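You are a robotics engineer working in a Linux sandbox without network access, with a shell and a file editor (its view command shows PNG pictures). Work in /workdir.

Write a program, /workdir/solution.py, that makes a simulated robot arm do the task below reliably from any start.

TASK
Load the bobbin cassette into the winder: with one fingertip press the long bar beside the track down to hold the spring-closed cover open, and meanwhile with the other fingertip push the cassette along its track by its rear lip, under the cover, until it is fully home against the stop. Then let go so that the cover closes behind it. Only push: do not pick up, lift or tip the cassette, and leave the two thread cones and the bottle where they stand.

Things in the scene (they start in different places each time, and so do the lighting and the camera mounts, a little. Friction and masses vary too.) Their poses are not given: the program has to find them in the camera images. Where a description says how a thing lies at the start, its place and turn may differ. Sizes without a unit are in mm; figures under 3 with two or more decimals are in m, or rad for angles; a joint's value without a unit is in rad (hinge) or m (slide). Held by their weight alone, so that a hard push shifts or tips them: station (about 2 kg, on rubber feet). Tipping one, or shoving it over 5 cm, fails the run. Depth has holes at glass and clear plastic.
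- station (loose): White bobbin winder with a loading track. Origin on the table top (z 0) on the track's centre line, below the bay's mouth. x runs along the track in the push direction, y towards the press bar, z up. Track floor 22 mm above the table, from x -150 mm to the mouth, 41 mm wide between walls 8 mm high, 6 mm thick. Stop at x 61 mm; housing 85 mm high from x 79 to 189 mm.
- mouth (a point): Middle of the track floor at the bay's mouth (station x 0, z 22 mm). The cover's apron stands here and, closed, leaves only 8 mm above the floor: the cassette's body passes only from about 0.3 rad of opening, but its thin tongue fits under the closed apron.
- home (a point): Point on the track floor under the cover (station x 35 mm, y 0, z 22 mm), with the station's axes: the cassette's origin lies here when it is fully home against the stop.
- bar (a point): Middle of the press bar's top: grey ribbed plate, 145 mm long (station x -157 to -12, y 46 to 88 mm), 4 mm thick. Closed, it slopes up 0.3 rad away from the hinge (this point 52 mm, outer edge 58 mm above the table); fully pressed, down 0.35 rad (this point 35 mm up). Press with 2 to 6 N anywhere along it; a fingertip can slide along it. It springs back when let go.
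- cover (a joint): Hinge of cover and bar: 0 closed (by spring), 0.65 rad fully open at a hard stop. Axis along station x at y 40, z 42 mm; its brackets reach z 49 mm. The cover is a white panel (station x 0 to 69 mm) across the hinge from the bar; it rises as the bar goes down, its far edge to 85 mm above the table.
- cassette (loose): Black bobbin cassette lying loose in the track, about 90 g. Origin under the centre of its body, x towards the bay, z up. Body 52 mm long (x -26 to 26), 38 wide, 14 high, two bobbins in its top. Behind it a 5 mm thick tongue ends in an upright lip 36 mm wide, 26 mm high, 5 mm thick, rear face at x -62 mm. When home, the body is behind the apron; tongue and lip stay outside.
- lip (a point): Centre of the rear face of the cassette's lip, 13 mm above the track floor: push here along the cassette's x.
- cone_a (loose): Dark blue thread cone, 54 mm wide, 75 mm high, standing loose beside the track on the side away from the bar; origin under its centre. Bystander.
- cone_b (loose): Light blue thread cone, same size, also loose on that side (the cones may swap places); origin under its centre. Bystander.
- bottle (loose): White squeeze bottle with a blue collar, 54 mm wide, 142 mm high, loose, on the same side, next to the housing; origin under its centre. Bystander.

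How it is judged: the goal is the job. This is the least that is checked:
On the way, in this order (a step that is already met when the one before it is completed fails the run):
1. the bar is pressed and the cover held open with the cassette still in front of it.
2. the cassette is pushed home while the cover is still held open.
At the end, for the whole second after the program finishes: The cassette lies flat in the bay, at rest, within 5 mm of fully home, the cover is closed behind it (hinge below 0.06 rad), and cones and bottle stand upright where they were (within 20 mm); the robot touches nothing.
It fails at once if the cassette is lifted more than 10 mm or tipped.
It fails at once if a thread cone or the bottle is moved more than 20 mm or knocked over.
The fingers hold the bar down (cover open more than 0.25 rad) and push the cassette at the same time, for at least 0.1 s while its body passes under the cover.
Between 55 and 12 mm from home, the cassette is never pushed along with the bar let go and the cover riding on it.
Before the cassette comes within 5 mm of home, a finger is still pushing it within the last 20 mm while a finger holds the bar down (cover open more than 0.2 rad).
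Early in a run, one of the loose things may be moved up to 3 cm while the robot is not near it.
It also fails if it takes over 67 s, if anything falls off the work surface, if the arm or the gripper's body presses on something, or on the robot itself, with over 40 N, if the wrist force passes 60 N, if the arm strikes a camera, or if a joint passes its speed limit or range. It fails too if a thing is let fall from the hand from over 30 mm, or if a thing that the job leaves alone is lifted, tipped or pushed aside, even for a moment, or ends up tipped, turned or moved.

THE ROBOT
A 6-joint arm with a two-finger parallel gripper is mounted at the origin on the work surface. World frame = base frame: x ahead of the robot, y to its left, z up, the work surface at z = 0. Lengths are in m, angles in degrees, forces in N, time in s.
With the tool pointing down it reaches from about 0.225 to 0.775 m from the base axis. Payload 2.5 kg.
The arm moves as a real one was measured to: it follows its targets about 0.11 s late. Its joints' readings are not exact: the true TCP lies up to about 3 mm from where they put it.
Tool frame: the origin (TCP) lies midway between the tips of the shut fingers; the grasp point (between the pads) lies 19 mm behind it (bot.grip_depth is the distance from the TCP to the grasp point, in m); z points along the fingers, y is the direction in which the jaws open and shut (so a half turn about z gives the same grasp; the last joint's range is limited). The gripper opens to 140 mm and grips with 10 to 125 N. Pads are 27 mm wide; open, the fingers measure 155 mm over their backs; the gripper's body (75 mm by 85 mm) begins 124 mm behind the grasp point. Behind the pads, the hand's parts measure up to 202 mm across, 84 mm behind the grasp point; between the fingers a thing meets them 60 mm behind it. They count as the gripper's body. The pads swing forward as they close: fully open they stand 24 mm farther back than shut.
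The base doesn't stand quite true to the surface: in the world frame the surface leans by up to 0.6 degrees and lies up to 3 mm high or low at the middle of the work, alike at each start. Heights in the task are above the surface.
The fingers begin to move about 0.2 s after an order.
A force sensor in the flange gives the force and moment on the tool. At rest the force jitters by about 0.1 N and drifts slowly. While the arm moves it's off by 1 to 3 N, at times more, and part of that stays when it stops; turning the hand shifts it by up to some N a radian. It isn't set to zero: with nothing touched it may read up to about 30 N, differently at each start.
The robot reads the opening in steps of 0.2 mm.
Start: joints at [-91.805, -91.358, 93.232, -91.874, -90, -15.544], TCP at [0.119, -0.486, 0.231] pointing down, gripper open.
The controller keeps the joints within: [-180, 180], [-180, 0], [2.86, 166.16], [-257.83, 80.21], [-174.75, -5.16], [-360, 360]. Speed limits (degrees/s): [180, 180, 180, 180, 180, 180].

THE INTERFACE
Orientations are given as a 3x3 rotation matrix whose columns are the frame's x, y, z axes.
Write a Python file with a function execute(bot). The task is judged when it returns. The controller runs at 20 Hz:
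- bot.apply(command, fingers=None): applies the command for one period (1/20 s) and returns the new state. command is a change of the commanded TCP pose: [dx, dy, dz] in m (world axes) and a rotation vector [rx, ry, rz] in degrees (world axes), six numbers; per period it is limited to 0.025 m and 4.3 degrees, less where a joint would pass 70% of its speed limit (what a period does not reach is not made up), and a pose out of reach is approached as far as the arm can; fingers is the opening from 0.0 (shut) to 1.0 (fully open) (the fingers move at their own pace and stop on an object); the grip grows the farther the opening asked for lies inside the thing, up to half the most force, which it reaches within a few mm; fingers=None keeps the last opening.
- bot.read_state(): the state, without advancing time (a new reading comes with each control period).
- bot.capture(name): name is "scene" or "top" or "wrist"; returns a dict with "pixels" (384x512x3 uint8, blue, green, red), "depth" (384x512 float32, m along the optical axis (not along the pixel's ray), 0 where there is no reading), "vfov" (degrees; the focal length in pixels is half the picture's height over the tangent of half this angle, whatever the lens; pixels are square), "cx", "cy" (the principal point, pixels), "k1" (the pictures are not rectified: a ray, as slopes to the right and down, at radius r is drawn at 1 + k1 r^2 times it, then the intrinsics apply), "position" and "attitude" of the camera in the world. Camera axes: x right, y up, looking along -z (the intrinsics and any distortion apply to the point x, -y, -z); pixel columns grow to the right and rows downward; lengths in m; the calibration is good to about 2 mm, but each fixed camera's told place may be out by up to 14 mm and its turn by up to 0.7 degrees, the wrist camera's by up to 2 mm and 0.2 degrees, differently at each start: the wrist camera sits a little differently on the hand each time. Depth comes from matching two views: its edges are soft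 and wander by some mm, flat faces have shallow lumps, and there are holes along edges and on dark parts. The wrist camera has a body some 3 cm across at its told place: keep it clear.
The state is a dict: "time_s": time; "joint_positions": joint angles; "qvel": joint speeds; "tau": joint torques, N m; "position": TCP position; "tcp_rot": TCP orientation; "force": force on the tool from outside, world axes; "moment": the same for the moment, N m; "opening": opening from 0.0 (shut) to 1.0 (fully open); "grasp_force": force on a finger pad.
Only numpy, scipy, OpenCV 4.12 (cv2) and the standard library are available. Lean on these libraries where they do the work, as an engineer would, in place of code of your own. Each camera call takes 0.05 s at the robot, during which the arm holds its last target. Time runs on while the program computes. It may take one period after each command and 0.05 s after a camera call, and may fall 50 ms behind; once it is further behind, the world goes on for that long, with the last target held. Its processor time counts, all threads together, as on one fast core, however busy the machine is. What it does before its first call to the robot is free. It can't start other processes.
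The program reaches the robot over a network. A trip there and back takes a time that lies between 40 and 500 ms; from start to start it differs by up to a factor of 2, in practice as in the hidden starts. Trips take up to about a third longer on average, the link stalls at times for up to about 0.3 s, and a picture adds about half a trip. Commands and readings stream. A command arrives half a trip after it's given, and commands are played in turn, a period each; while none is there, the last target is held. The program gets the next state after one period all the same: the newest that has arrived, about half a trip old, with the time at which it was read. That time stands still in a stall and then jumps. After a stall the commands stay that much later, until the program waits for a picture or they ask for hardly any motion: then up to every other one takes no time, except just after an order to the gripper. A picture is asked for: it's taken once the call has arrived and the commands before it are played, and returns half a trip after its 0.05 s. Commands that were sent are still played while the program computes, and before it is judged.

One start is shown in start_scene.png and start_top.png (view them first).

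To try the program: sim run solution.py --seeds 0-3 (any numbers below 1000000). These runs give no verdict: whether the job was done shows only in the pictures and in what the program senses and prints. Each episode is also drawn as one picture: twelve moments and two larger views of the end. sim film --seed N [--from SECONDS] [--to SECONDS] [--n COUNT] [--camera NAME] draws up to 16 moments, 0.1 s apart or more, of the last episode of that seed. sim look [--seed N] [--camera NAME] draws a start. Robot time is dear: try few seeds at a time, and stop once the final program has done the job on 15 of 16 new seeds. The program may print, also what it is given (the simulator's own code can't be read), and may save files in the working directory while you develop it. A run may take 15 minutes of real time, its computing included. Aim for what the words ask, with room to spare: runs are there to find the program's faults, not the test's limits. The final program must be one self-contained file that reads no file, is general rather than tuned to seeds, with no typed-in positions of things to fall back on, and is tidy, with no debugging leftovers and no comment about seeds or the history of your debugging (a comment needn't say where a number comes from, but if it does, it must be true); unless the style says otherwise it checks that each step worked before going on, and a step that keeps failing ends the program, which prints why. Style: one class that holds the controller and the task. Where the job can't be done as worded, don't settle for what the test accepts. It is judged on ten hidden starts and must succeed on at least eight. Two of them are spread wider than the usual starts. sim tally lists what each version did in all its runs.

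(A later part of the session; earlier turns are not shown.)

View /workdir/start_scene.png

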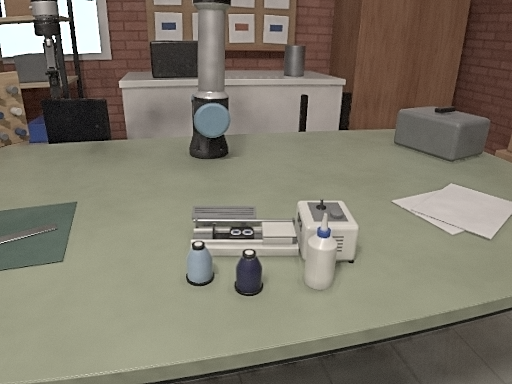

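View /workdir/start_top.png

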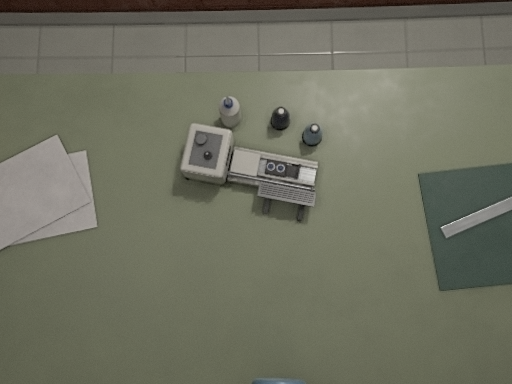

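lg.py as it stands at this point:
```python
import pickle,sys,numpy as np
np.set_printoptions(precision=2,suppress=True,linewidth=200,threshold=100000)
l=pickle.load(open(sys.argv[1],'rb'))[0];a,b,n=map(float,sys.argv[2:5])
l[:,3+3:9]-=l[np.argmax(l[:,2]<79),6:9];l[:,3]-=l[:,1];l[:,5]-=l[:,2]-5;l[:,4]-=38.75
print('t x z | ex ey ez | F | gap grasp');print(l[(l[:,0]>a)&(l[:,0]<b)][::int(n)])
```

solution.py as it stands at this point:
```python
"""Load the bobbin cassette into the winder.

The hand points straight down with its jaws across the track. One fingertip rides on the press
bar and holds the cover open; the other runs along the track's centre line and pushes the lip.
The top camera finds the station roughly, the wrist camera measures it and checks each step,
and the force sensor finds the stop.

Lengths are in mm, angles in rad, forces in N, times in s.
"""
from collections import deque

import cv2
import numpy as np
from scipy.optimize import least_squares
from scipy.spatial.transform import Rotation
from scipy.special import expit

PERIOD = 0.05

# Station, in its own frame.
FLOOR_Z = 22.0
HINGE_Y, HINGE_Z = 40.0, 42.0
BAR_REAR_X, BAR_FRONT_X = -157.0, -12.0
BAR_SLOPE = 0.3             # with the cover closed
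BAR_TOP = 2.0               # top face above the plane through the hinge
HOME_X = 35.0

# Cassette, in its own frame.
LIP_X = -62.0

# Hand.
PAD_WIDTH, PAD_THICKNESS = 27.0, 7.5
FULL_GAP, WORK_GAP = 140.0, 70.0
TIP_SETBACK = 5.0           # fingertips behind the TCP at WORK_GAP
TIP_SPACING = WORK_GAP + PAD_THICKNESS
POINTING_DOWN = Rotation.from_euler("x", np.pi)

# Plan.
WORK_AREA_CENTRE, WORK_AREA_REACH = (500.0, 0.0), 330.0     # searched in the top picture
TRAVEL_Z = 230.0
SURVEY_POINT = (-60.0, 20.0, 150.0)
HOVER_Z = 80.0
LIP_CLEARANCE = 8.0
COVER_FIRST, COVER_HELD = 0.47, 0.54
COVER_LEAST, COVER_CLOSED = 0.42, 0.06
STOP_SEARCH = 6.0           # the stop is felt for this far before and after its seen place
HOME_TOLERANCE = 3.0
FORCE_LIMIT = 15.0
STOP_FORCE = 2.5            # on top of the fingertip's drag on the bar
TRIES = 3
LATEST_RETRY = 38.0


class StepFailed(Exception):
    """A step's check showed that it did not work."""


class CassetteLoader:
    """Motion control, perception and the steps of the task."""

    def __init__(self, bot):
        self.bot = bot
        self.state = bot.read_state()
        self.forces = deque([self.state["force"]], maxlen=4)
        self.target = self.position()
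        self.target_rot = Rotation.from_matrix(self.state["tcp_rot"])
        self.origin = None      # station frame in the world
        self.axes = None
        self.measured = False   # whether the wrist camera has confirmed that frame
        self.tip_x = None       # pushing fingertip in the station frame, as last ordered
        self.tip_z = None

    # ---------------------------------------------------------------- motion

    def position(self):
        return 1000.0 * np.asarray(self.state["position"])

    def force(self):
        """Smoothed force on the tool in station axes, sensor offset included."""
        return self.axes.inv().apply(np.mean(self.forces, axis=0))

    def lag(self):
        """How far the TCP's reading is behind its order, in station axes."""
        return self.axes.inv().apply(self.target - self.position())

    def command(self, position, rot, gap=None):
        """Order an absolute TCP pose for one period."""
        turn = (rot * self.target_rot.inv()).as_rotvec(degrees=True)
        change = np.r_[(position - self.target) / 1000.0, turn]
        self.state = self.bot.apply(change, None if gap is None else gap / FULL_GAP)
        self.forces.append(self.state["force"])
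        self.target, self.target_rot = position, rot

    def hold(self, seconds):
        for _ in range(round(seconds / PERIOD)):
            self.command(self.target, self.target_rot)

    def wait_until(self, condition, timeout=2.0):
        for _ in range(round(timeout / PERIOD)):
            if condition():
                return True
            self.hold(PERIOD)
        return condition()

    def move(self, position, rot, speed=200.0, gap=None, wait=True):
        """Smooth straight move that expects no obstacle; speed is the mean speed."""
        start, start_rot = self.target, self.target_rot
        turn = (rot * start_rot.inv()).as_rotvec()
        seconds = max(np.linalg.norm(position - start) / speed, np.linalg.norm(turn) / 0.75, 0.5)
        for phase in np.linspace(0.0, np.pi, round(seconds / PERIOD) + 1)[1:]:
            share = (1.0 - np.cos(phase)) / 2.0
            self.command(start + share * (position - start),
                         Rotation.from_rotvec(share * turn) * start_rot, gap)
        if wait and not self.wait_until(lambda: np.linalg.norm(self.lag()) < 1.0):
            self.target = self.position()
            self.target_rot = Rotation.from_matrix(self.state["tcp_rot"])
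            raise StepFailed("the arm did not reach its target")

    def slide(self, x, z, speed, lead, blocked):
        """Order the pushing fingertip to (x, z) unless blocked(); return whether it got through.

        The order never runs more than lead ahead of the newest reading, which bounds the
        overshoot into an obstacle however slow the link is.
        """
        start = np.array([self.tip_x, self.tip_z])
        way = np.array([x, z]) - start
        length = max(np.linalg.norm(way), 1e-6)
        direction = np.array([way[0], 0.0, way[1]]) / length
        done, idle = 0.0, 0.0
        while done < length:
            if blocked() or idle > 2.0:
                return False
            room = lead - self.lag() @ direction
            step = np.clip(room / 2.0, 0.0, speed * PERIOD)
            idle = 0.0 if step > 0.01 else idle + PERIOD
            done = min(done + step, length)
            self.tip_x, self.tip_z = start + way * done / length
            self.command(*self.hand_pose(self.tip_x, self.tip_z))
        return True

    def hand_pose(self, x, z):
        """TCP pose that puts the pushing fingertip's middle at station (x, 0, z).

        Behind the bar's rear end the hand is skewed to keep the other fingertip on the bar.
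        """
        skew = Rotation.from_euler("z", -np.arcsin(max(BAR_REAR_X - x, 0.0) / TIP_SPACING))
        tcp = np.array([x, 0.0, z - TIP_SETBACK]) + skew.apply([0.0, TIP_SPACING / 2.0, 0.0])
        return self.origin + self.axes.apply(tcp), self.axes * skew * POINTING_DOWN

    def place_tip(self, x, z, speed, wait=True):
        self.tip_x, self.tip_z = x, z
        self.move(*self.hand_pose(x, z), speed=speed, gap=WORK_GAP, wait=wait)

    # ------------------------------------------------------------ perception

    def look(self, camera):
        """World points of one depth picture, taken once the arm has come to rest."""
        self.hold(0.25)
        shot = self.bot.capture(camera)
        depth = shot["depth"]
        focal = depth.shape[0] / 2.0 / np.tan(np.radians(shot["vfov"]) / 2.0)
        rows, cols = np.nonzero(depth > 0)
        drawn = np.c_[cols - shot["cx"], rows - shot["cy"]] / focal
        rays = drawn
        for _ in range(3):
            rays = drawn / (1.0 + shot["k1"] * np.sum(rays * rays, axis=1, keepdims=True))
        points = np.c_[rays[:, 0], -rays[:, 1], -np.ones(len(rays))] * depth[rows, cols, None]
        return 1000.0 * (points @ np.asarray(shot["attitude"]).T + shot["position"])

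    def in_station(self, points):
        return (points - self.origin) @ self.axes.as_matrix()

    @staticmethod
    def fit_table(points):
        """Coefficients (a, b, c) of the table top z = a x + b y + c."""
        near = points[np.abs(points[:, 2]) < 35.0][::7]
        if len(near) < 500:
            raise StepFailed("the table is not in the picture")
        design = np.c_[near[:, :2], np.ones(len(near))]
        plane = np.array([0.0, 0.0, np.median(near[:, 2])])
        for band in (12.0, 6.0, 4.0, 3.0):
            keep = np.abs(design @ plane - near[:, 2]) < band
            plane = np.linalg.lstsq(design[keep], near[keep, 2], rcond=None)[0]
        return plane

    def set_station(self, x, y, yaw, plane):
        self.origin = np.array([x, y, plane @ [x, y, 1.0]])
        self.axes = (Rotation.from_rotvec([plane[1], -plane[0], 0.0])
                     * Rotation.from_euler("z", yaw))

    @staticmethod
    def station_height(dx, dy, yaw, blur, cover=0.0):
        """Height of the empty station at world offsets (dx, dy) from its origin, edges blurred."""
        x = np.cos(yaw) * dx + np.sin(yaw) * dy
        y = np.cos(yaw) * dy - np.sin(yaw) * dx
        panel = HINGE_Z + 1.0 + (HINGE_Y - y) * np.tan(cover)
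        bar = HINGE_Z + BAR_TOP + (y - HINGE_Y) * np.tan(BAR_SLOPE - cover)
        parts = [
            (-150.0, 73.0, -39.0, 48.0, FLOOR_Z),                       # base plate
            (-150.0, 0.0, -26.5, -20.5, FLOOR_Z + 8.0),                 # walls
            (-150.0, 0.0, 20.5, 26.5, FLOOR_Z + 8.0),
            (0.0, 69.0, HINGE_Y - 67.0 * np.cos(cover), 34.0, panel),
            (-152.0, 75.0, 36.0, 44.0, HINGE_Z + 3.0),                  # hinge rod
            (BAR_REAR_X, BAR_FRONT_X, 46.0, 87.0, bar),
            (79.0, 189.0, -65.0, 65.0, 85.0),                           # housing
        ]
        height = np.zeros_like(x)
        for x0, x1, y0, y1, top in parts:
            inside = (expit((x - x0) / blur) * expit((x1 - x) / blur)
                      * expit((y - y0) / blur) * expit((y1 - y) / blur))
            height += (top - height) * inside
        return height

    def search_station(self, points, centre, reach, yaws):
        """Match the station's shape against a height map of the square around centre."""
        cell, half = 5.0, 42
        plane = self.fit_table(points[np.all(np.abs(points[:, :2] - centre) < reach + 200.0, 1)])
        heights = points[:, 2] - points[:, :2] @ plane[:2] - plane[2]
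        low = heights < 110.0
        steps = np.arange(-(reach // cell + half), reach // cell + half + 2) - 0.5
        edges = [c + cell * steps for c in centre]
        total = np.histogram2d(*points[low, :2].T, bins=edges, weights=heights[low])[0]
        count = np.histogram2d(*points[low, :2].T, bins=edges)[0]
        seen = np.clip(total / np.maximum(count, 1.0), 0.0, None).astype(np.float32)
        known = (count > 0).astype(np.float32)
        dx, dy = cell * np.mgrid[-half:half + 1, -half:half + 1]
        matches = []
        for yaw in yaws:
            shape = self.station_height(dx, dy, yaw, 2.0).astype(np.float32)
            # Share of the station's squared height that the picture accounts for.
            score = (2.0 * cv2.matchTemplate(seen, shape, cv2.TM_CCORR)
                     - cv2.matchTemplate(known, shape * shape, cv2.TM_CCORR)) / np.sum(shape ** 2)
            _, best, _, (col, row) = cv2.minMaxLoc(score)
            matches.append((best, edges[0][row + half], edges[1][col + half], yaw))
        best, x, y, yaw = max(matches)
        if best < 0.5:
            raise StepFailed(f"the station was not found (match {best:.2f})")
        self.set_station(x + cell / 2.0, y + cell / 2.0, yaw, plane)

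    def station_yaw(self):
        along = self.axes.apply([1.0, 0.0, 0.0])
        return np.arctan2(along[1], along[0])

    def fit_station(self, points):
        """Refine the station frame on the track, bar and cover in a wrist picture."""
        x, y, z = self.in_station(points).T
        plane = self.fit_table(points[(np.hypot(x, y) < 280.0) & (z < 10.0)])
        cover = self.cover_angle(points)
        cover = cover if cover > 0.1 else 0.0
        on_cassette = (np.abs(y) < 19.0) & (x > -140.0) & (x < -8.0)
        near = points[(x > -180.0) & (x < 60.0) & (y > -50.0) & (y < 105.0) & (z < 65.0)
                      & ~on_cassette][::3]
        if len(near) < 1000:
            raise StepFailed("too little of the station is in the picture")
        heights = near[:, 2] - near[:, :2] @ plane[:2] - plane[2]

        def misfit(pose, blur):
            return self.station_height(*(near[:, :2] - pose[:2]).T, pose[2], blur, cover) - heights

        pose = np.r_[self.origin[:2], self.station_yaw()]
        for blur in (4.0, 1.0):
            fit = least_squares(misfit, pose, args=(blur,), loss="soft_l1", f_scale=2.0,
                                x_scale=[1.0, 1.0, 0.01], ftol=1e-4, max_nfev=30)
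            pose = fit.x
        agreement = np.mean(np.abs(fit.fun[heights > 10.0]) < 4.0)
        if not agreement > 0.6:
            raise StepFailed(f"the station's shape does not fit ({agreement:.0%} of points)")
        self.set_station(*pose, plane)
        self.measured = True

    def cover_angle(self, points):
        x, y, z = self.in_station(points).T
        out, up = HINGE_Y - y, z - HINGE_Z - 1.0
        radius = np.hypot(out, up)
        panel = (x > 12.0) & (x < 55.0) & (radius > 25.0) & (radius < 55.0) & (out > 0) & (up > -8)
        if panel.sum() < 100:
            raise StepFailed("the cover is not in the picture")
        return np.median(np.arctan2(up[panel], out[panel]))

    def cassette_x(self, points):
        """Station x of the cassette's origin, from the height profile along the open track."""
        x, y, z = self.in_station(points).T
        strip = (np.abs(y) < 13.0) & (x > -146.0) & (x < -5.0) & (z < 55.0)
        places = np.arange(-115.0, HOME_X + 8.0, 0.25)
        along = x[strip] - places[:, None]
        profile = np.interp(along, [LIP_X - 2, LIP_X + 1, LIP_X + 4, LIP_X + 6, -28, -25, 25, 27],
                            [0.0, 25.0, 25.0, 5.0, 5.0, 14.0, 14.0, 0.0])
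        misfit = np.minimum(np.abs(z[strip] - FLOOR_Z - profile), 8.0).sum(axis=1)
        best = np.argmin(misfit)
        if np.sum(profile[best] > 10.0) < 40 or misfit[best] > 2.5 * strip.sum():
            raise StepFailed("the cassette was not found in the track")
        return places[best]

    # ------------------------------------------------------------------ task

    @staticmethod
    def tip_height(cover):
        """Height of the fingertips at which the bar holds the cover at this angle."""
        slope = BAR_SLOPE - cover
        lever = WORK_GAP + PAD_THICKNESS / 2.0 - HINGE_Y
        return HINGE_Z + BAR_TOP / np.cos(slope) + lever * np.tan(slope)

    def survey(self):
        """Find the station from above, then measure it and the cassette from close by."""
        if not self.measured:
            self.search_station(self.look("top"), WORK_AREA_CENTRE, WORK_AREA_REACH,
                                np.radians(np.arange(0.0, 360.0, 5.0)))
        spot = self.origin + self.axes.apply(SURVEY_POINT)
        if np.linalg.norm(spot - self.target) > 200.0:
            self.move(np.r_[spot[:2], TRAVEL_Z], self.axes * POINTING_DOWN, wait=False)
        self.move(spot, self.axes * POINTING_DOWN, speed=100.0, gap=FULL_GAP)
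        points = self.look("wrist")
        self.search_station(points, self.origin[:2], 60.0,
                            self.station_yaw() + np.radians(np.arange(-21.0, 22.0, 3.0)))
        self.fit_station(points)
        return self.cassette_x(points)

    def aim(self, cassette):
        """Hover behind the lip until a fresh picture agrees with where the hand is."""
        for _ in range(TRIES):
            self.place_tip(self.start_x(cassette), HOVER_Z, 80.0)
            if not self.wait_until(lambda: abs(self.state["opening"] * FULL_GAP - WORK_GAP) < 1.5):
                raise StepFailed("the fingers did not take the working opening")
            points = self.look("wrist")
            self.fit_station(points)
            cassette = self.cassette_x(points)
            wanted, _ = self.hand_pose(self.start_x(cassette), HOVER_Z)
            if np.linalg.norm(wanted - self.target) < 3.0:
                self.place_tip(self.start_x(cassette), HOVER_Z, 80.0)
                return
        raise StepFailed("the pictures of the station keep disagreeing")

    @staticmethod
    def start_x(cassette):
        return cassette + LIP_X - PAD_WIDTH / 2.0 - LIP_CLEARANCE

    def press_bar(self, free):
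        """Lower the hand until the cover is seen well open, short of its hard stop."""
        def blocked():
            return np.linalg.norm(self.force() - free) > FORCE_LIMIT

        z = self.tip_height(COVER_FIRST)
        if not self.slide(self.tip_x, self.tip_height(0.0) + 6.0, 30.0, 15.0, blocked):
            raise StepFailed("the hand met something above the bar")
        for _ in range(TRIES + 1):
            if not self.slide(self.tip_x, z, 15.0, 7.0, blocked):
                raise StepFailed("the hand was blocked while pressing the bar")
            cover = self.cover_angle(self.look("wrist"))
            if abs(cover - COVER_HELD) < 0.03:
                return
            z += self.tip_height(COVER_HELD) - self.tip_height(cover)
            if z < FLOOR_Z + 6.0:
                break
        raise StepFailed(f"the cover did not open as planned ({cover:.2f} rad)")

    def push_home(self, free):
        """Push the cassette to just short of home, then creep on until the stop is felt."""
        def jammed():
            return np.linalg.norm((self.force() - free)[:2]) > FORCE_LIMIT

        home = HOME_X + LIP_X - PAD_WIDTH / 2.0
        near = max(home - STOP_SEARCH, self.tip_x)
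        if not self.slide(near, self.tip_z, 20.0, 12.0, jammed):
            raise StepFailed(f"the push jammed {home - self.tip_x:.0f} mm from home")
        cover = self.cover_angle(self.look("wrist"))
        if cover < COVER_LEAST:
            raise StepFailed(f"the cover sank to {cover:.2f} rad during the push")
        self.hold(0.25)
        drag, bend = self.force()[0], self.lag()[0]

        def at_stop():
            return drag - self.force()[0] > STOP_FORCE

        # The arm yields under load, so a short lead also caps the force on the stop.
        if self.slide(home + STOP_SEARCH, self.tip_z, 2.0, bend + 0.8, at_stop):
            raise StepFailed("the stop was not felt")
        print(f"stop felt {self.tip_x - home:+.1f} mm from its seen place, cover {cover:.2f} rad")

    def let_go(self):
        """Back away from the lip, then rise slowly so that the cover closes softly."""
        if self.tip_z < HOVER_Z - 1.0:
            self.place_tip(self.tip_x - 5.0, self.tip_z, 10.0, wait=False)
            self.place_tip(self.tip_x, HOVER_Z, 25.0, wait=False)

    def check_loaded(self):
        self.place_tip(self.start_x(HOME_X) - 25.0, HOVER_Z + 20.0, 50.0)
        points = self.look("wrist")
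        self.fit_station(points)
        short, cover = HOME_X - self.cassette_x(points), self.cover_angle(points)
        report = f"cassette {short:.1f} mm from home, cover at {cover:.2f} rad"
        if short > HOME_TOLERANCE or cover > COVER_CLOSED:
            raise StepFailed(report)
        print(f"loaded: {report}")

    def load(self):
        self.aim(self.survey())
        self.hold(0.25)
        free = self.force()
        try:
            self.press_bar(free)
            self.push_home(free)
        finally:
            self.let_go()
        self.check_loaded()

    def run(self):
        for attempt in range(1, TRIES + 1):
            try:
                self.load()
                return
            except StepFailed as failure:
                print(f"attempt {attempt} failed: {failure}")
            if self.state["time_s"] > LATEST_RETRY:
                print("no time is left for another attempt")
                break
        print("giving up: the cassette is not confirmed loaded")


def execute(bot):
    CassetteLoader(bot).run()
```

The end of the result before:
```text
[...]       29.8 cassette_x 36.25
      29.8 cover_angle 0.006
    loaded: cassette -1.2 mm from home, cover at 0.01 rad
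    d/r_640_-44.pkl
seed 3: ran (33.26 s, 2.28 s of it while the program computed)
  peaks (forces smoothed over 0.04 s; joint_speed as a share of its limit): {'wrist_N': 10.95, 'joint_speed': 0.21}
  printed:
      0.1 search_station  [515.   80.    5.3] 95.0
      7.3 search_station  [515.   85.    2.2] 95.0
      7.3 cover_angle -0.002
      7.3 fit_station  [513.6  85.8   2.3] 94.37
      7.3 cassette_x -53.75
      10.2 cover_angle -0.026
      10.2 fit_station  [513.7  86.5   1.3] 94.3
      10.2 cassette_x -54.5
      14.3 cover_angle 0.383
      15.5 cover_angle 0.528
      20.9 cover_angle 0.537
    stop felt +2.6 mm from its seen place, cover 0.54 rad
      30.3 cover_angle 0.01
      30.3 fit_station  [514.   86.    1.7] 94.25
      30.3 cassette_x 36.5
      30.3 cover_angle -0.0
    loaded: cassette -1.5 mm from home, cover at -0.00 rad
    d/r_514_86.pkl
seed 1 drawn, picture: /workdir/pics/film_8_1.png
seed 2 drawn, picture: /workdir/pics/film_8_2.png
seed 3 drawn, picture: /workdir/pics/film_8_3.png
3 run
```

```bash
cd /workdir; python3 lg.py d/r_640_-44.pkl 19.5 27.5 3;python3 lg.py d/r_514_86.pkl 21 28 3; sim film --seed 3 --from 11 --to 31 --n 12 --camera wrist
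```

View /workdir/pics/film_8_3.png

```text
t x z | ex ey ez | F | gap grasp
[[ 19.52 -46.5   36.98  -4.18  -0.25   0.38  -5.23   0.77   4.18  70.05   2.45]
 [ 20.12 -46.5   36.98  -0.84  -0.24   0.36  -5.68   0.43   3.81  70.05   2.41]
 [ 20.25 -46.4   36.98  -0.95  -0.24   0.36  -5.55   0.47   4.32  70.05   2.41]
 [ 20.42 -46.1   36.98  -1.24  -0.24   0.36  -5.72   0.7    3.97  70.05   2.41]
 [ 20.57 -45.8   36.98  -1.53  -0.24   0.36  -5.97   0.6    3.66  70.05   2.46]
 [ 20.72 -45.6   36.98  -1.49  -0.24   0.36  -5.55   0.53   3.97  70.05   2.41]
 [ 20.87 -45.33  36.98  -1.45  -0.24   0.35  -6.03   0.49   3.97  70.05   2.42]
 [ 21.02 -45.06  36.98  -1.49  -0.23   0.35  -5.2    0.67   4.    70.05   2.46]
 [ 21.17 -44.85  36.98  -1.46  -0.24   0.36  -5.25   0.78   4.28  70.05   2.41]
 [ 21.32 -44.57  36.98  -1.45  -0.23   0.36  -5.33   0.8    4.14  70.05   2.5 ]
 [ 21.45 -44.3   36.98  -1.52  -0.24   0.36  -5.28   0.87   3.91  70.05   2.39]
 [ 21.62 -44.08  36.98  -1.45  -0.23   0.35  -5.2    0.65   4.01  70.05   2.51]
 [ 21.77 -43.81  36.98  -1.44  -0.23   0.35  -5.56   0.85   4.17  70.05   2.45]
 [ 21.93 -43.54  36.98  -1.47  -0.23   0.35  -5.7    0.44   4.1   70.05   2.44]
 [ 22.07 -43.29  36.98  -1.47  -0.23   0.35  -5.59   0.     3.66  70.05   2.35]
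 [ 22.23 -43.02  36.98  -1.48  -0.25   0.36  -5.7    0.25   4.25  70.05   2.41]
 [ 22.37 -42.76  36.98  -1.49  -0.23   0.36  -5.68   0.49   4.34  70.05   2.44]
 [ 22.5  -42.53  36.98  -1.5   -0.24   0.37  -5.86   0.77   4.02  70.05   2.35]
 [ 22.68 -42.27  36.98  -1.43  -0.22   0.34  -6.25   0.27   3.98  70.05   2.46]
 [ 22.8  -42.    36.98  -1.51  -0.24   0.36  -6.26   0.61   4.23  70.05   2.43]
 [ 22.98 -41.79  36.98  -1.44  -0.23   0.35  -5.53   0.48   4.66  70.05   2.45]
 [ 23.09 -41.53  36.98  -1.48  -0.23   0.34  -6.     0.62   4.45  70.05   2.44]
 [ 23.27 -41.25  36.98  -1.48  -0.23   0.36  -5.67   0.97   4.41  70.05   2.33]
 [ 23.43 -41.    36.98  -1.45  -0.24   0.36  -5.96   0.9    4.43  70.05   2.41]
 [ 23.57 -40.73  36.98  -1.48  -0.24   0.36  -5.96   0.77   4.79  70.05   2.37]
 [ 23.72 -40.49  36.98  -1.48  -0.24   0.36  -6.22   1.3    4.97  70.05   2.45]
 [ 23.88 -40.22  36.98  -1.46  -0.23   0.35  -5.9    0.99   5.17  70.05   2.34]
 [ 24.02 -39.99  36.98  -1.44  -0.23   0.34  -5.39   1.56   4.86  70.05   2.33]
 [ 24.15 -39.73  36.98  -1.49  -0.23   0.35  -5.75   0.86   5.05  70.05   2.46]
 [ 24.29 -39.49  36.98  -1.49  -0.24   0.35  -5.41   1.04   5.08  70.05   2.45]
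 [ 24.47 -39.24  36.98  -1.45  -0.24   0.35  -5.58   0.54   4.9   70.05   2.35]
 [ 24.61 -38.97  36.98  -1.48  -0.22   0.34  -5.81   0.62   4.89  70.05   2.41]
 [ 24.77 -38.74  36.98  -1.45  -0.23   0.35  -5.8    0.68   5.12  70.05   2.4 ]
 [ 24.93 -38.47  36.98  -1.44  -0.23   0.34  -5.96   0.62   5.06  70.05   2.46]
 [ 25.06 -38.21  36.98  -1.49  -0.23   0.35  -6.16   0.49   4.8   70.05   2.43]
 [ 25.23 -38.08  36.98  -1.33  -0.23   0.35  -5.79   0.43   4.77  70.05   2.46]
 [ 25.38 -37.78  36.98  -1.39  -0.23   0.35  -5.75   0.5    4.31  70.05   2.35]
 [ 25.52 -37.48  36.98  -1.47  -0.24   0.36  -6.05   0.75   4.73  70.05   2.44]
 [ 25.67 -37.25  36.98  -1.46  -0.23   0.36  -6.01   0.79   4.5   70.05   2.41]
 [ 25.82 -36.97  36.98  -1.43  -0.23   0.35  -5.68   0.99   4.45  70.05   2.48]
 [ 25.96 -36.68  36.98  -1.52  -0.23   0.35  -6.19   0.63   4.7   70.05   2.52]
 [ 26.1  -36.53  36.98  -1.58  -0.23   0.35  -7.48   0.72   4.73  70.05   3.11]
 [ 26.27 -36.45  36.98  -1.6   -0.24   0.36  -8.9    1.1    4.77  70.05   3.86]
 [ 26.37 -41.45  36.98   3.46  -0.24   0.37  -9.78   1.25   4.57  70.05   4.34]
 [ 26.57 -41.45  36.98   3.48  -0.25   0.37 -10.39   1.05   4.93  70.05   4.57]
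 [ 26.73 -41.45  36.98   3.38  -0.27   0.37 -10.33   1.56   4.67  70.05   4.34]
 [ 26.88 -41.45  80.     3.    -0.23 -42.67  -2.64   0.39   4.25  70.05   2.2 ]
 [ 27.02 -41.45  80.     2.18  -0.19 -42.68   3.98   0.35   3.52  70.05   2.13]
 [ 27.18 -41.45  80.     0.88  -0.11 -42.63   4.49   0.47   3.5   70.05   2.12]
 [ 27.3  -41.45  80.     0.74   0.01 -41.9    4.59   1.29   3.51  70.05   2.05]
 [ 27.48 -41.45  80.     0.62   0.19 -38.96   2.73   2.01   2.83  70.05   1.85]]
t x z | ex ey ez | F | gap grasp
[[ 21.34 -46.5   32.83  -0.76  -0.21   0.34  -5.58   0.28   3.78  70.05   2.35]
 [ 21.48 -46.5   32.83  -0.75  -0.2    0.33  -5.17   0.53   4.11  70.05   2.35]
 [ 21.63 -46.3   32.83  -0.96  -0.2    0.33  -5.19   0.68   4.06  70.05   2.35]
 [ 21.79 -46.    32.83  -1.26  -0.21   0.34  -5.25   0.35   4.17  70.05   2.35]
 [ 21.93 -45.73  32.83  -1.43  -0.2    0.33  -5.46   0.46   4.13  70.05   2.35]
 [ 22.1  -45.55  32.83  -1.29  -0.21   0.34  -5.11   0.54   4.03  70.05   2.4 ]
 [ 22.2  -45.26  32.83  -1.41  -0.21   0.34  -4.97   0.65   3.92  70.05   2.39]
 [ 22.38 -45.    32.83  -1.35  -0.2    0.32  -5.06   0.76   4.31  70.05   2.4 ]
 [ 22.52 -44.7   32.83  -1.41  -0.2    0.33  -5.24   0.28   4.7   70.05   2.39]
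 [ 22.69 -44.44  32.83  -1.38  -0.2    0.33  -5.4    0.7    4.45  70.05   2.36]
 [ 22.84 -44.16  32.83  -1.38  -0.2    0.32  -4.81   0.22   3.98  70.05   2.32]
 [ 22.99 -43.89  32.83  -1.37  -0.2    0.32  -4.86   0.27   4.32  70.05   2.34]
 [ 23.14 -43.64  32.83  -1.4   -0.19   0.32  -5.16   0.23   4.38  70.05   2.39]
 [ 23.29 -43.4   32.83  -1.37  -0.2    0.33  -4.91   0.08   4.24  70.05   2.36]
 [ 23.44 -43.12  32.83  -1.38  -0.2    0.33  -5.29  -0.27   4.29  70.05   2.34]
 [ 23.58 -42.86  32.83  -1.4   -0.19   0.32  -5.23  -0.05   3.89  70.05   2.29]
 [ 23.73 -42.58  32.83  -1.38  -0.19   0.33  -4.55  -0.18   4.42  70.05   2.3 ]
 [ 23.86 -42.32  32.83  -1.41  -0.2    0.33  -4.28   0.07   4.04  70.05   2.37]
 [ 24.02 -42.04  32.83  -1.4   -0.2    0.33  -4.33   0.1    4.63  70.05   2.36]
 [ 24.18 -41.77  32.83  -1.39  -0.2    0.33  -4.91   0.6    4.09  70.05   2.35]
 [ 24.34 -41.49  32.83  -1.38  -0.19   0.32  -4.37   0.39   3.99  70.05   2.33]
 [ 24.49 -41.24  32.83  -1.35  -0.19   0.32  -4.87   0.71   4.52  70.05   2.4 ]
 [ 24.62 -40.96  32.83  -1.4   -0.19   0.32  -5.01   0.44   4.6   70.05   2.36]
 [ 24.79 -40.7   32.83  -1.37  -0.19   0.32  -5.17   1.02   4.21  70.05   2.37]
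 [ 24.93 -40.42  32.83  -1.41  -0.2    0.33  -4.79   0.9    4.08  70.05   2.39]
 [ 25.07 -40.17  32.83  -1.4   -0.19   0.32  -4.77   0.53   4.12  70.05   2.41]
 [ 25.24 -39.92  32.83  -1.33  -0.2    0.32  -4.12   0.55   3.95  70.05   2.3 ]
 [ 25.39 -39.62  32.83  -1.37  -0.2    0.32  -4.36   0.61   4.06  70.05   2.3 ]
 [ 25.54 -39.4   32.83  -1.34  -0.19   0.32  -5.01   0.66   4.11  70.05   2.36]
 [ 25.68 -39.1   32.83  -1.39  -0.2    0.33  -5.06   0.54   4.24  70.05   2.39]
 [ 25.84 -38.83  32.83  -1.38  -0.19   0.32  -4.61   0.42   3.83  70.05   2.37]
 [ 25.99 -38.57  32.83  -1.39  -0.19   0.32  -4.67   0.6    3.79  70.05   2.34]
 [ 26.14 -38.32  32.83  -1.37  -0.2    0.32  -4.95   0.78   3.73  70.05   2.38]
 [ 26.29 -38.09  32.83  -1.48  -0.19   0.33  -5.86   0.88   3.95  70.05   3.08]
 [ 26.43 -37.98  32.83  -1.51  -0.18   0.34  -7.85   1.13   3.93  70.05   3.82]
 [ 26.59 -37.9   32.83  -1.52  -0.18   0.36  -8.6    0.81   3.8   70.05   4.51]
 [ 26.74 -42.9   32.83   3.52  -0.18   0.37  -9.38   1.2    3.83  70.05   4.72]
 [ 26.88 -42.9   32.83   3.54  -0.18   0.37  -9.52   0.84   4.05  70.05   5.09]
 [ 27.04 -42.9   32.83   3.31  -0.17   0.34  -6.45   0.71   3.85  70.05   3.99]
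 [ 27.18 -42.9   80.     2.82  -0.18 -46.93   1.84  -0.15   3.42  70.05   2.16]
 [ 27.33 -42.9   80.     1.38  -0.09 -47.04   3.65   0.63   3.38  70.05   2.17]
 [ 27.48 -42.9   80.     0.6   -0.06 -46.99   4.41   0.93   3.31  70.05   2.09]
 [ 27.63 -42.9   80.     0.54   0.08 -46.09   3.38   1.3    2.28  70.05   2.03]
 [ 27.79 -42.9   80.     0.45   0.24 -43.72   2.09   2.62   2.58  70.05   1.88]
 [ 27.93 -42.9   80.     0.31   0.29 -40.38   1.39   1.91   2.79  70.05   1.67]]
picture: /workdir/pics/part_0_3.png
```

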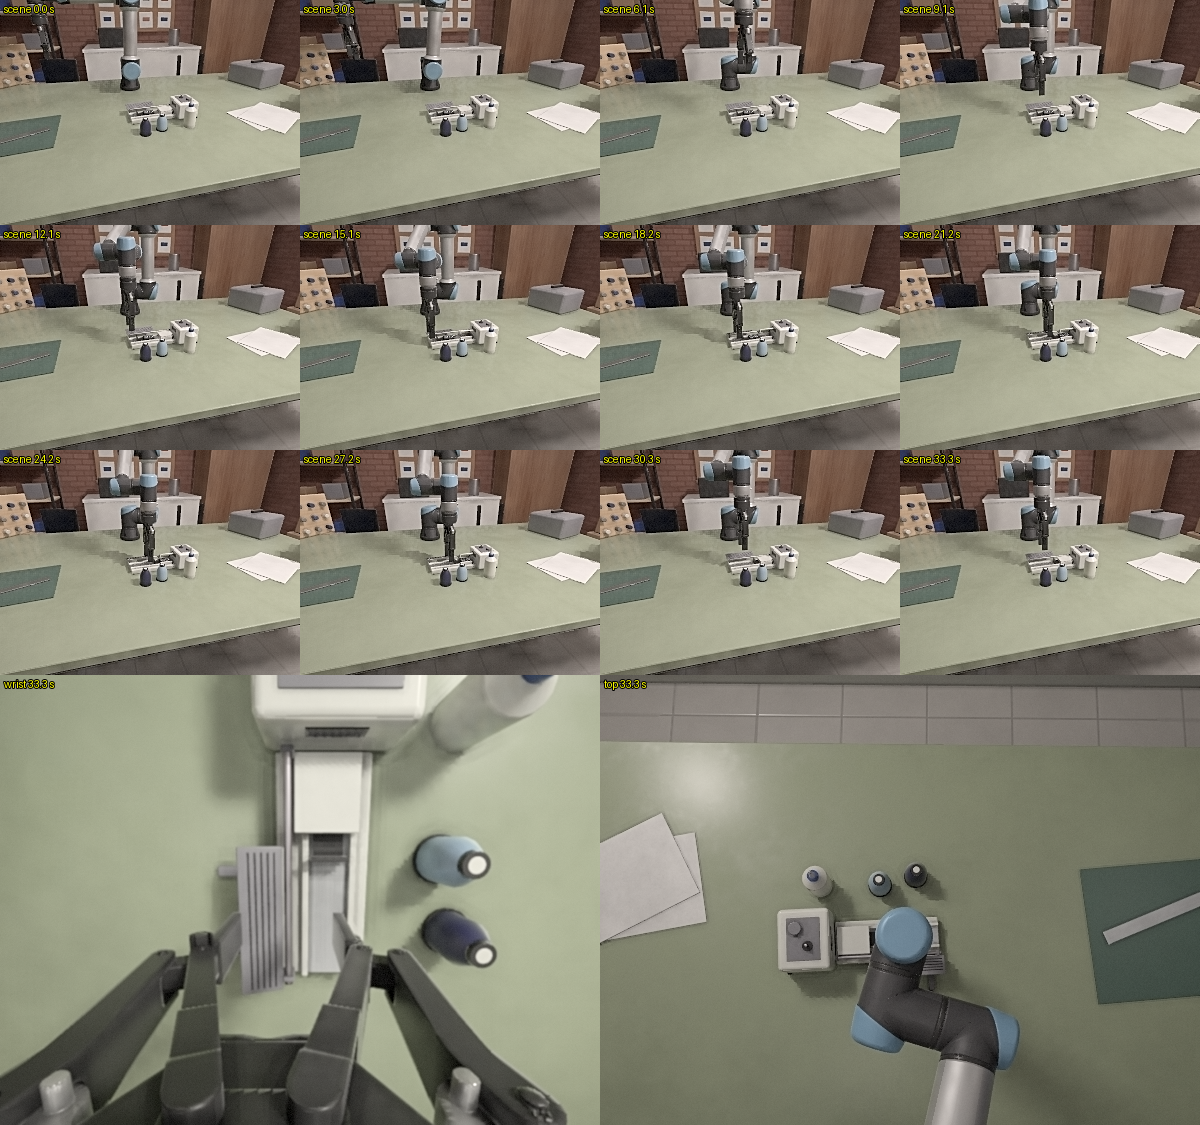

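```bash
cd /workdir; python3 - <<'E'
s=open('solution.py').read()
def rep(a,b):
    global s
    assert s.count(a)==1,a
    s=s.replace(a,b)
rep('''STOP_SEARCH = 6.0           # the stop is felt for this far before and after its seen place
HOME_TOLERANCE = 3.0''','''CREEP_FROM, CREEP_TO = -4.0, 10.0       # about the stop's seen place
HOME_TOLERANCE = 2.5''')
rep('home - STOP_SEARCH','home + CREEP_FROM');rep('home + STOP_SEARCH','home + CREEP_TO')
rep('''        seconds = max(np''','''        swing = np.arctan2(position[1], position[0]) - np.arctan2(start[1], start[0])
        if abs(turn[2] - swing) > np.pi:    # the other way round is shorter for the last joint
            turn *= 1.0 - 2.0 * np.pi / np.linalg.norm(turn)
        seconds = max(np''')
open('solution.py','w').write(s)
E
(cat solution.py tail.py; echo "LIP_CLEARANCE=45.0") > dev.py; sim run dev.py --seeds 8; sim film --seed 8 --from 11 --to 33 --n 12 --camera wrist
```

```text
seed 8: ran (40.64 s, 1.87 s of it while the program computed)
  peaks (forces smoothed over 0.04 s; joint_speed as a share of its limit): {'wrist_N': 5.47, 'joint_speed': 0.22}
  printed:
      0.1 search_station  [530.  -25.    9.4] 105.0
      6.5 search_station  [530.  -20.   -2.4] 102.0
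      6.5 cover_angle 0.01
      6.5 fit_station  [528.3 -19.4  -2.4] 103.67
      6.5 cassette_x -36.25
      9.4 cover_angle 0.006
      9.4 fit_station  [528.3 -19.1  -2.5] 103.65
      9.4 cassette_x -36.5
    attempt 1 failed: the cover is not in the picture
      18.0 search_station  [528.3 -19.1  -2.4] 103.65
      18.0 cover_angle 0.009
      18.0 fit_station  [528.4 -20.1  -2.3] 103.81
      18.0 cassette_x -36.0
      20.7 cover_angle 0.004
      20.7 fit_station  [528.1 -18.9  -2.5] 103.69
      20.7 cassette_x -36.25
    attempt 2 failed: the cover is not in the picture
      29.1 search_station  [528.1 -18.9  -2.4] 103.69
      29.1 cover_angle 0.01
      29.1 fit_station  [528.5 -20.1  -2.4] 103.83
      29.1 cassette_x -35.75
      31.9 cover_angle 0.003
      31.9 fit_station  [528.  -19.   -2.6] 103.71
      31.9 cassette_x -36.25
    attempt 3 failed: the cover is not in the picture
    no time is left for another attempt
    giving up: the cassette is not confirmed loaded
    d/r_528_-19.pkl
seed 8 drawn, picture: /workdir/pics/film_9_8.png
1 run
picture: /workdir/pics/part_1_8.png
```

```bash
cd /workdir; cat > off2.py <<'E'
import pickle,glob,numpy as np,solution as S
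from scipy.spatial.transform import Rotation as R
class B:
    def read_state(s): return dict(position=[0,0,0],tcp_rot=np.eye(3),force=np.zeros(3))
    def capture(s,n): return s.shot
for fn in glob.glob('d/r_*.pkl'):
    l,sh,o,A=pickle.load(open(fn,'rb'));b=B();L=S.CassetteLoader(b);L.hold=lambda t:0;L.origin=o;L.axes=R.from_matrix(A);print(fn)
    for t,n,w in sh:
        if n!='wrist':continue
        b.shot=w;x,y,z=L.in_station(L.look(n)).T
        out,up=40-y,z-42;r=np.hypot(out,up)
        p=(x>12)&(x<55)&(r>25)&(r<55)&(out>0)&(up>-7)
        q=(x>-150)&(x<-18)&(r>22)&(r<42)&(out<-15)
        a=.3-np.arctan2(up[q],-out[q])+np.arcsin(2/r[q])
        print('%.1f'%t,p.sum(),'%.3f'%(np.median(np.arctan2(up[p]-1,out[p])) if p.any() else -1),q.sum(),np.percentile(a,[25,50,75]).round(3))
E
python3 off2.py
```

View /workdir/pics/part_1_8.png

```text
d/r_514_86.pkl
7.3 924 0.012 1649 [-0.038 -0.02  -0.004]
10.2 1369 -0.012 3158 [-0.012  0.004  0.02 ]
14.3 502 0.376 3961 [0.397 0.415 0.431]
15.5 186 0.524 3838 [0.549 0.567 0.582]
20.9 2603 0.532 2726 [0.546 0.569 0.586]
30.3 1372 -0.000 2393 [-0.022 -0.007  0.008]
31.4 1377 -0.002 2381 [-0.022 -0.007  0.009]
d/r_528_-19.pkl
6.5 875 0.014 1579 [-0.044 -0.026 -0.009]
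9.4 541 0.009 3398 [-0.04  -0.023 -0.007]
13.6 0 -1.000 4065 [0.455 0.472 0.487]
18.0 947 0.014 1663 [-0.045 -0.027 -0.01 ]
20.7 526 0.010 3403 [-0.04  -0.023 -0.007]
24.6 0 -1.000 4064 [0.458 0.473 0.488]
29.1 945 0.015 1663 [-0.046 -0.03  -0.014]
31.9 533 0.009 3390 [-0.038 -0.021 -0.005]
35.8 0 -1.000 4049 [0.457 0.473 0.488]
38.8 356 0.005 3422 [-0.038 -0.021 -0.006]
d/r_606_37.pkl
7.1 958 0.011 1707 [-0.043 -0.026 -0.009]
9.6 1590 -0.009 3139 [-0.016 -0.     0.016]
13.6 821 0.415 3877 [0.422 0.44  0.455]
14.5 612 0.525 3804 [0.534 0.551 0.566]
19.5 2567 0.524 2773 [0.529 0.549 0.563]
28.5 1394 0.002 2372 [-0.029 -0.012  0.004]
29.6 1387 0.001 2372 [-0.029 -0.013  0.003]
d/r_606_36.pkl
5.4 936 0.011 1703 [-0.045 -0.026 -0.009]
7.6 1597 -0.007 3144 [-0.019 -0.003  0.012]
12.0 850 0.421 3867 [0.423 0.44  0.456]
13.0 647 0.530 3796 [0.534 0.55  0.565]
24.2 986 0.265 1593 [0.222 0.239 0.254]
26.0 1687 0.258 2447 [0.234 0.25  0.265]
30.4 2526 0.421 3037 [0.414 0.432 0.447]
36.9 969 0.265 1611 [0.22  0.238 0.255]
38.7 1671 0.257 2466 [0.233 0.248 0.262]
42.9 2509 0.419 3015 [0.413 0.432 0.447]
48.4 1707 0.257 2486 [0.234 0.249 0.264]
d/r_640_-44.pkl
6.8 851 0.009 1523 [-0.027 -0.011  0.006]
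9.7 1797 0.001 3082 [-0.029 -0.013  0.003]
13.9 1200 0.504 3618 [0.473 0.491 0.507]
14.7 1141 0.538 3614 [0.509 0.527 0.542]
19.5 2522 0.547 2721 [0.503 0.526 0.542]
29.8 1379 0.006 2401 [-0.031 -0.015  0.   ]
30.6 1378 0.007 2404 [-0.032 -0.016 -0.001]
```

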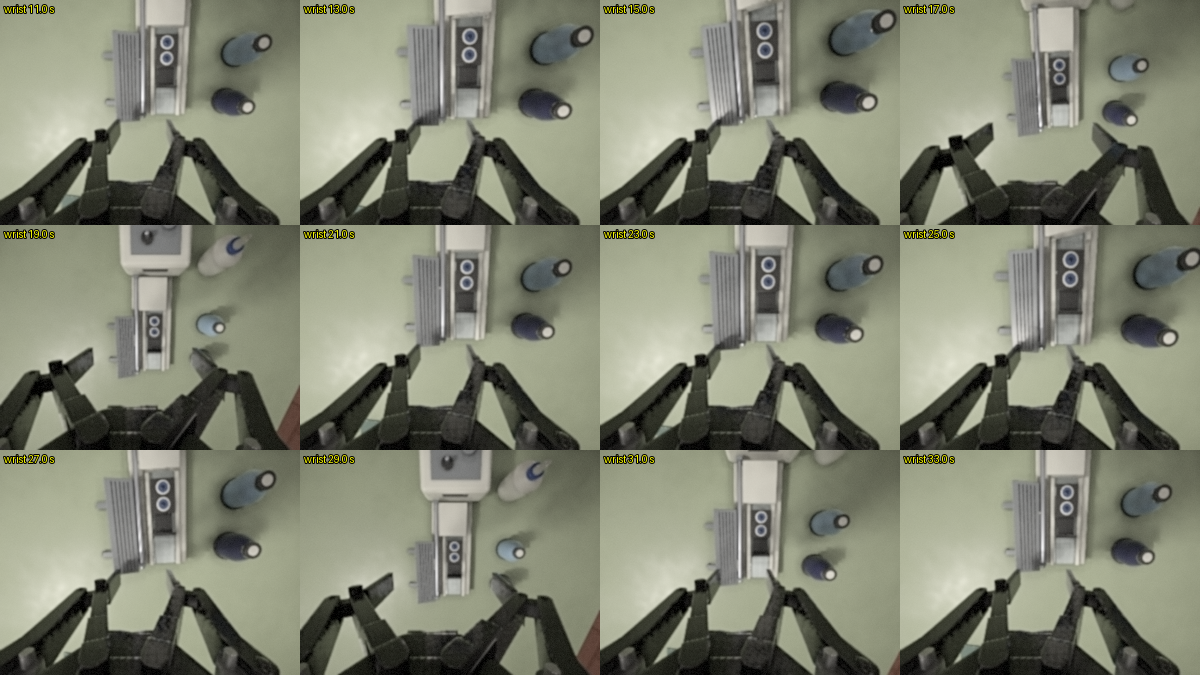

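```bash
cd /workdir; python3 - <<'E'
s=open('solution.py').read()
a=s.index('    def cover_angle');b=s.index('    def cassette_x')
s=s[:a]+'''    def cover_angle(self, points):
        """Hinge angle: the mean of what the cover panel and the bar show, as far as in view."""
        x, y, z = self.in_station(points).T
        out, up = y - HINGE_Y, z - HINGE_Z
        radius = np.hypot(out, up)
        panel = (x > 12) & (x < 55) & (radius > 25) & (radius < 55) & (out < 0) & (up > -7)
        bar = (x > -150) & (x < -18) & (radius > 22) & (radius < 42) & (out > 15)
        readings = [np.arctan2(up[panel] - PANEL_TOP, -out[panel]),
                    BAR_SLOPE - np.arctan2(up[bar] - BAR_TOP, out[bar])]
        angles = [np.median(reading) for reading in readings if len(reading) > 300]
        if not angles:
            raise StepFailed("neither the cover nor the bar is in the picture")
        return np.mean(angles)

'''+s[b:]
s=s.replace("BAR_TOP = 2.0               # top face above the plane through the hinge","BAR_TOP, PANEL_TOP = 2.0, 1.0           # top faces above their planes through the hinge")
s=s.replace("HINGE_Z + 1.0 + (HINGE_Y - y)","HINGE_Z + PANEL_TOP + (HINGE_Y - y)")
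open('solution.py','w').write(s)
E
(cat solution.py tail.py; echo "LIP_CLEARANCE=62.0") > dev.py; sim run dev.py --seeds 8; sim film --seed 8 --from 11 --to 33 --n 12 --camera wrist
```

```text
seed 8: ran (33.7 s, 1.47 s of it while the program computed)
  peaks (forces smoothed over 0.04 s; joint_speed as a share of its limit): {'wrist_N': 9.77, 'joint_speed': 0.22}
  printed:
      0.1 search_station  [530.  -25.    9.4] 105.0
      6.6 search_station  [525.  -20.   -2.4] 102.0
      6.6 cover_angle -0.033
      6.6 fit_station  [528.4 -19.6  -2.4] 103.6
      6.6 cassette_x -36.25
      9.7 cover_angle -0.02
      9.7 fit_station  [527.9 -19.1  -2.6] 103.68
      9.7 cassette_x -36.5
      13.7 cover_angle 0.491
      14.6 cover_angle 0.544
      21.7 cover_angle 0.528
    stop felt +2.9 mm from its seen place, cover 0.53 rad
      30.8 cover_angle -0.01
      30.8 fit_station  [528.3 -19.1  -2.5] 103.75
      30.8 cassette_x 35.5
      30.8 cover_angle -0.008
    loaded: cassette -0.5 mm from home, cover at -0.01 rad
    d/r_528_-19.pkl
seed 8 drawn, picture: /workdir/pics/film_10_8.png
1 run
picture: /workdir/pics/part_2_8.png
```

View /workdir/pics/part_2_8.png

```bash
cd /workdir; sim run solution.py --seeds 100-103
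```

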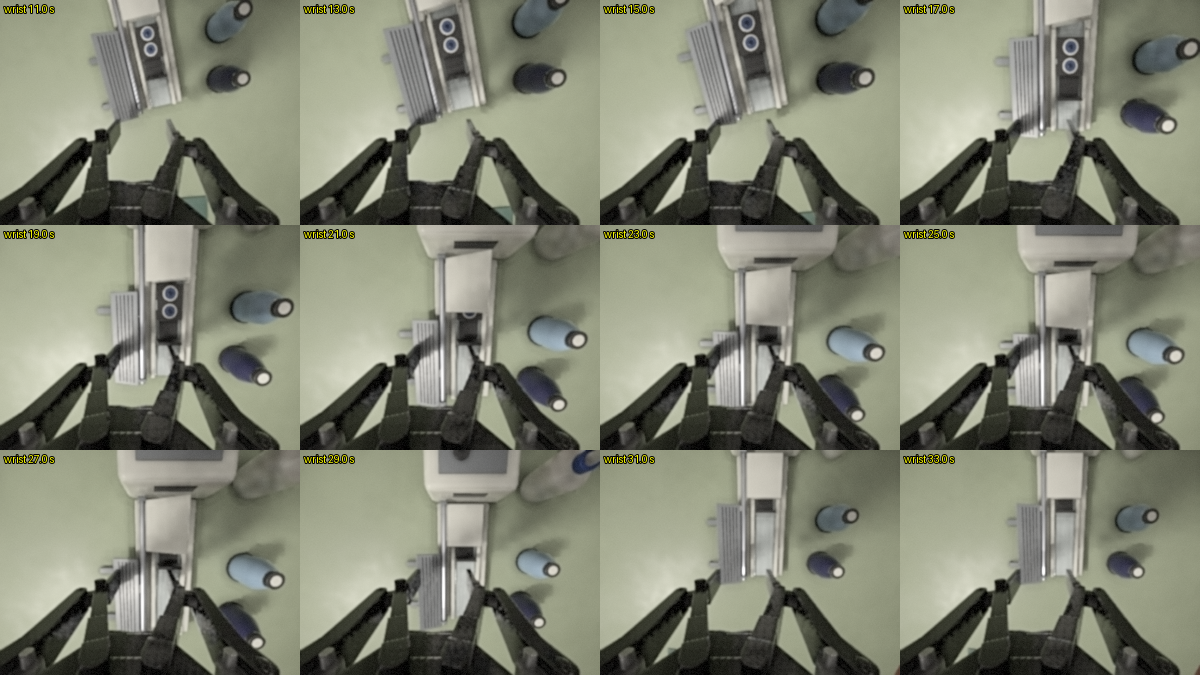

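```text
seed 100: ran (27.76 s, 1.86 s of it while the program computed)
  peaks (forces smoothed over 0.04 s; joint_speed as a share of its limit): {'wrist_N': 12.31, 'joint_speed': 0.26}
  printed:
    stop felt +4.0 mm from its seen place, cover 0.54 rad
    loaded: cassette -1.0 mm from home, cover at -0.01 rad
seed 101: ran (31.79 s, 1.43 s of it while the program computed)
  peaks (forces smoothed over 0.04 s; joint_speed as a share of its limit): {'wrist_N': 9.92, 'joint_speed': 0.21}
  printed:
    stop felt +2.5 mm from its seen place, cover 0.54 rad
    loaded: cassette -1.5 mm from home, cover at -0.01 rad
seed 102: ran (27.66 s, 1.77 s of it while the program computed)
  peaks (forces smoothed over 0.04 s; joint_speed as a share of its limit): {'wrist_N': 11.02, 'joint_speed': 0.22}
  printed:
    stop felt +0.7 mm from its seen place, cover 0.53 rad
    loaded: cassette -1.5 mm from home, cover at -0.01 rad
seed 103: ran (31.57 s, 1.51 s of it while the program computed)
  peaks (forces smoothed over 0.04 s; joint_speed as a share of its limit): {'wrist_N': 10.7, 'joint_speed': 0.22}
  printed:
    stop felt +3.2 mm from its seen place, cover 0.53 rad
    loaded: cassette -1.8 mm from home, cover at -0.01 rad
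seed 100 drawn, picture: /workdir/pics/film_14_100.png
seed 101 drawn, picture: /workdir/pics/film_14_101.png
seed 102 drawn, picture: /workdir/pics/film_14_102.png
seed 103 drawn, picture: /workdir/pics/film_14_103.png
4 run
```

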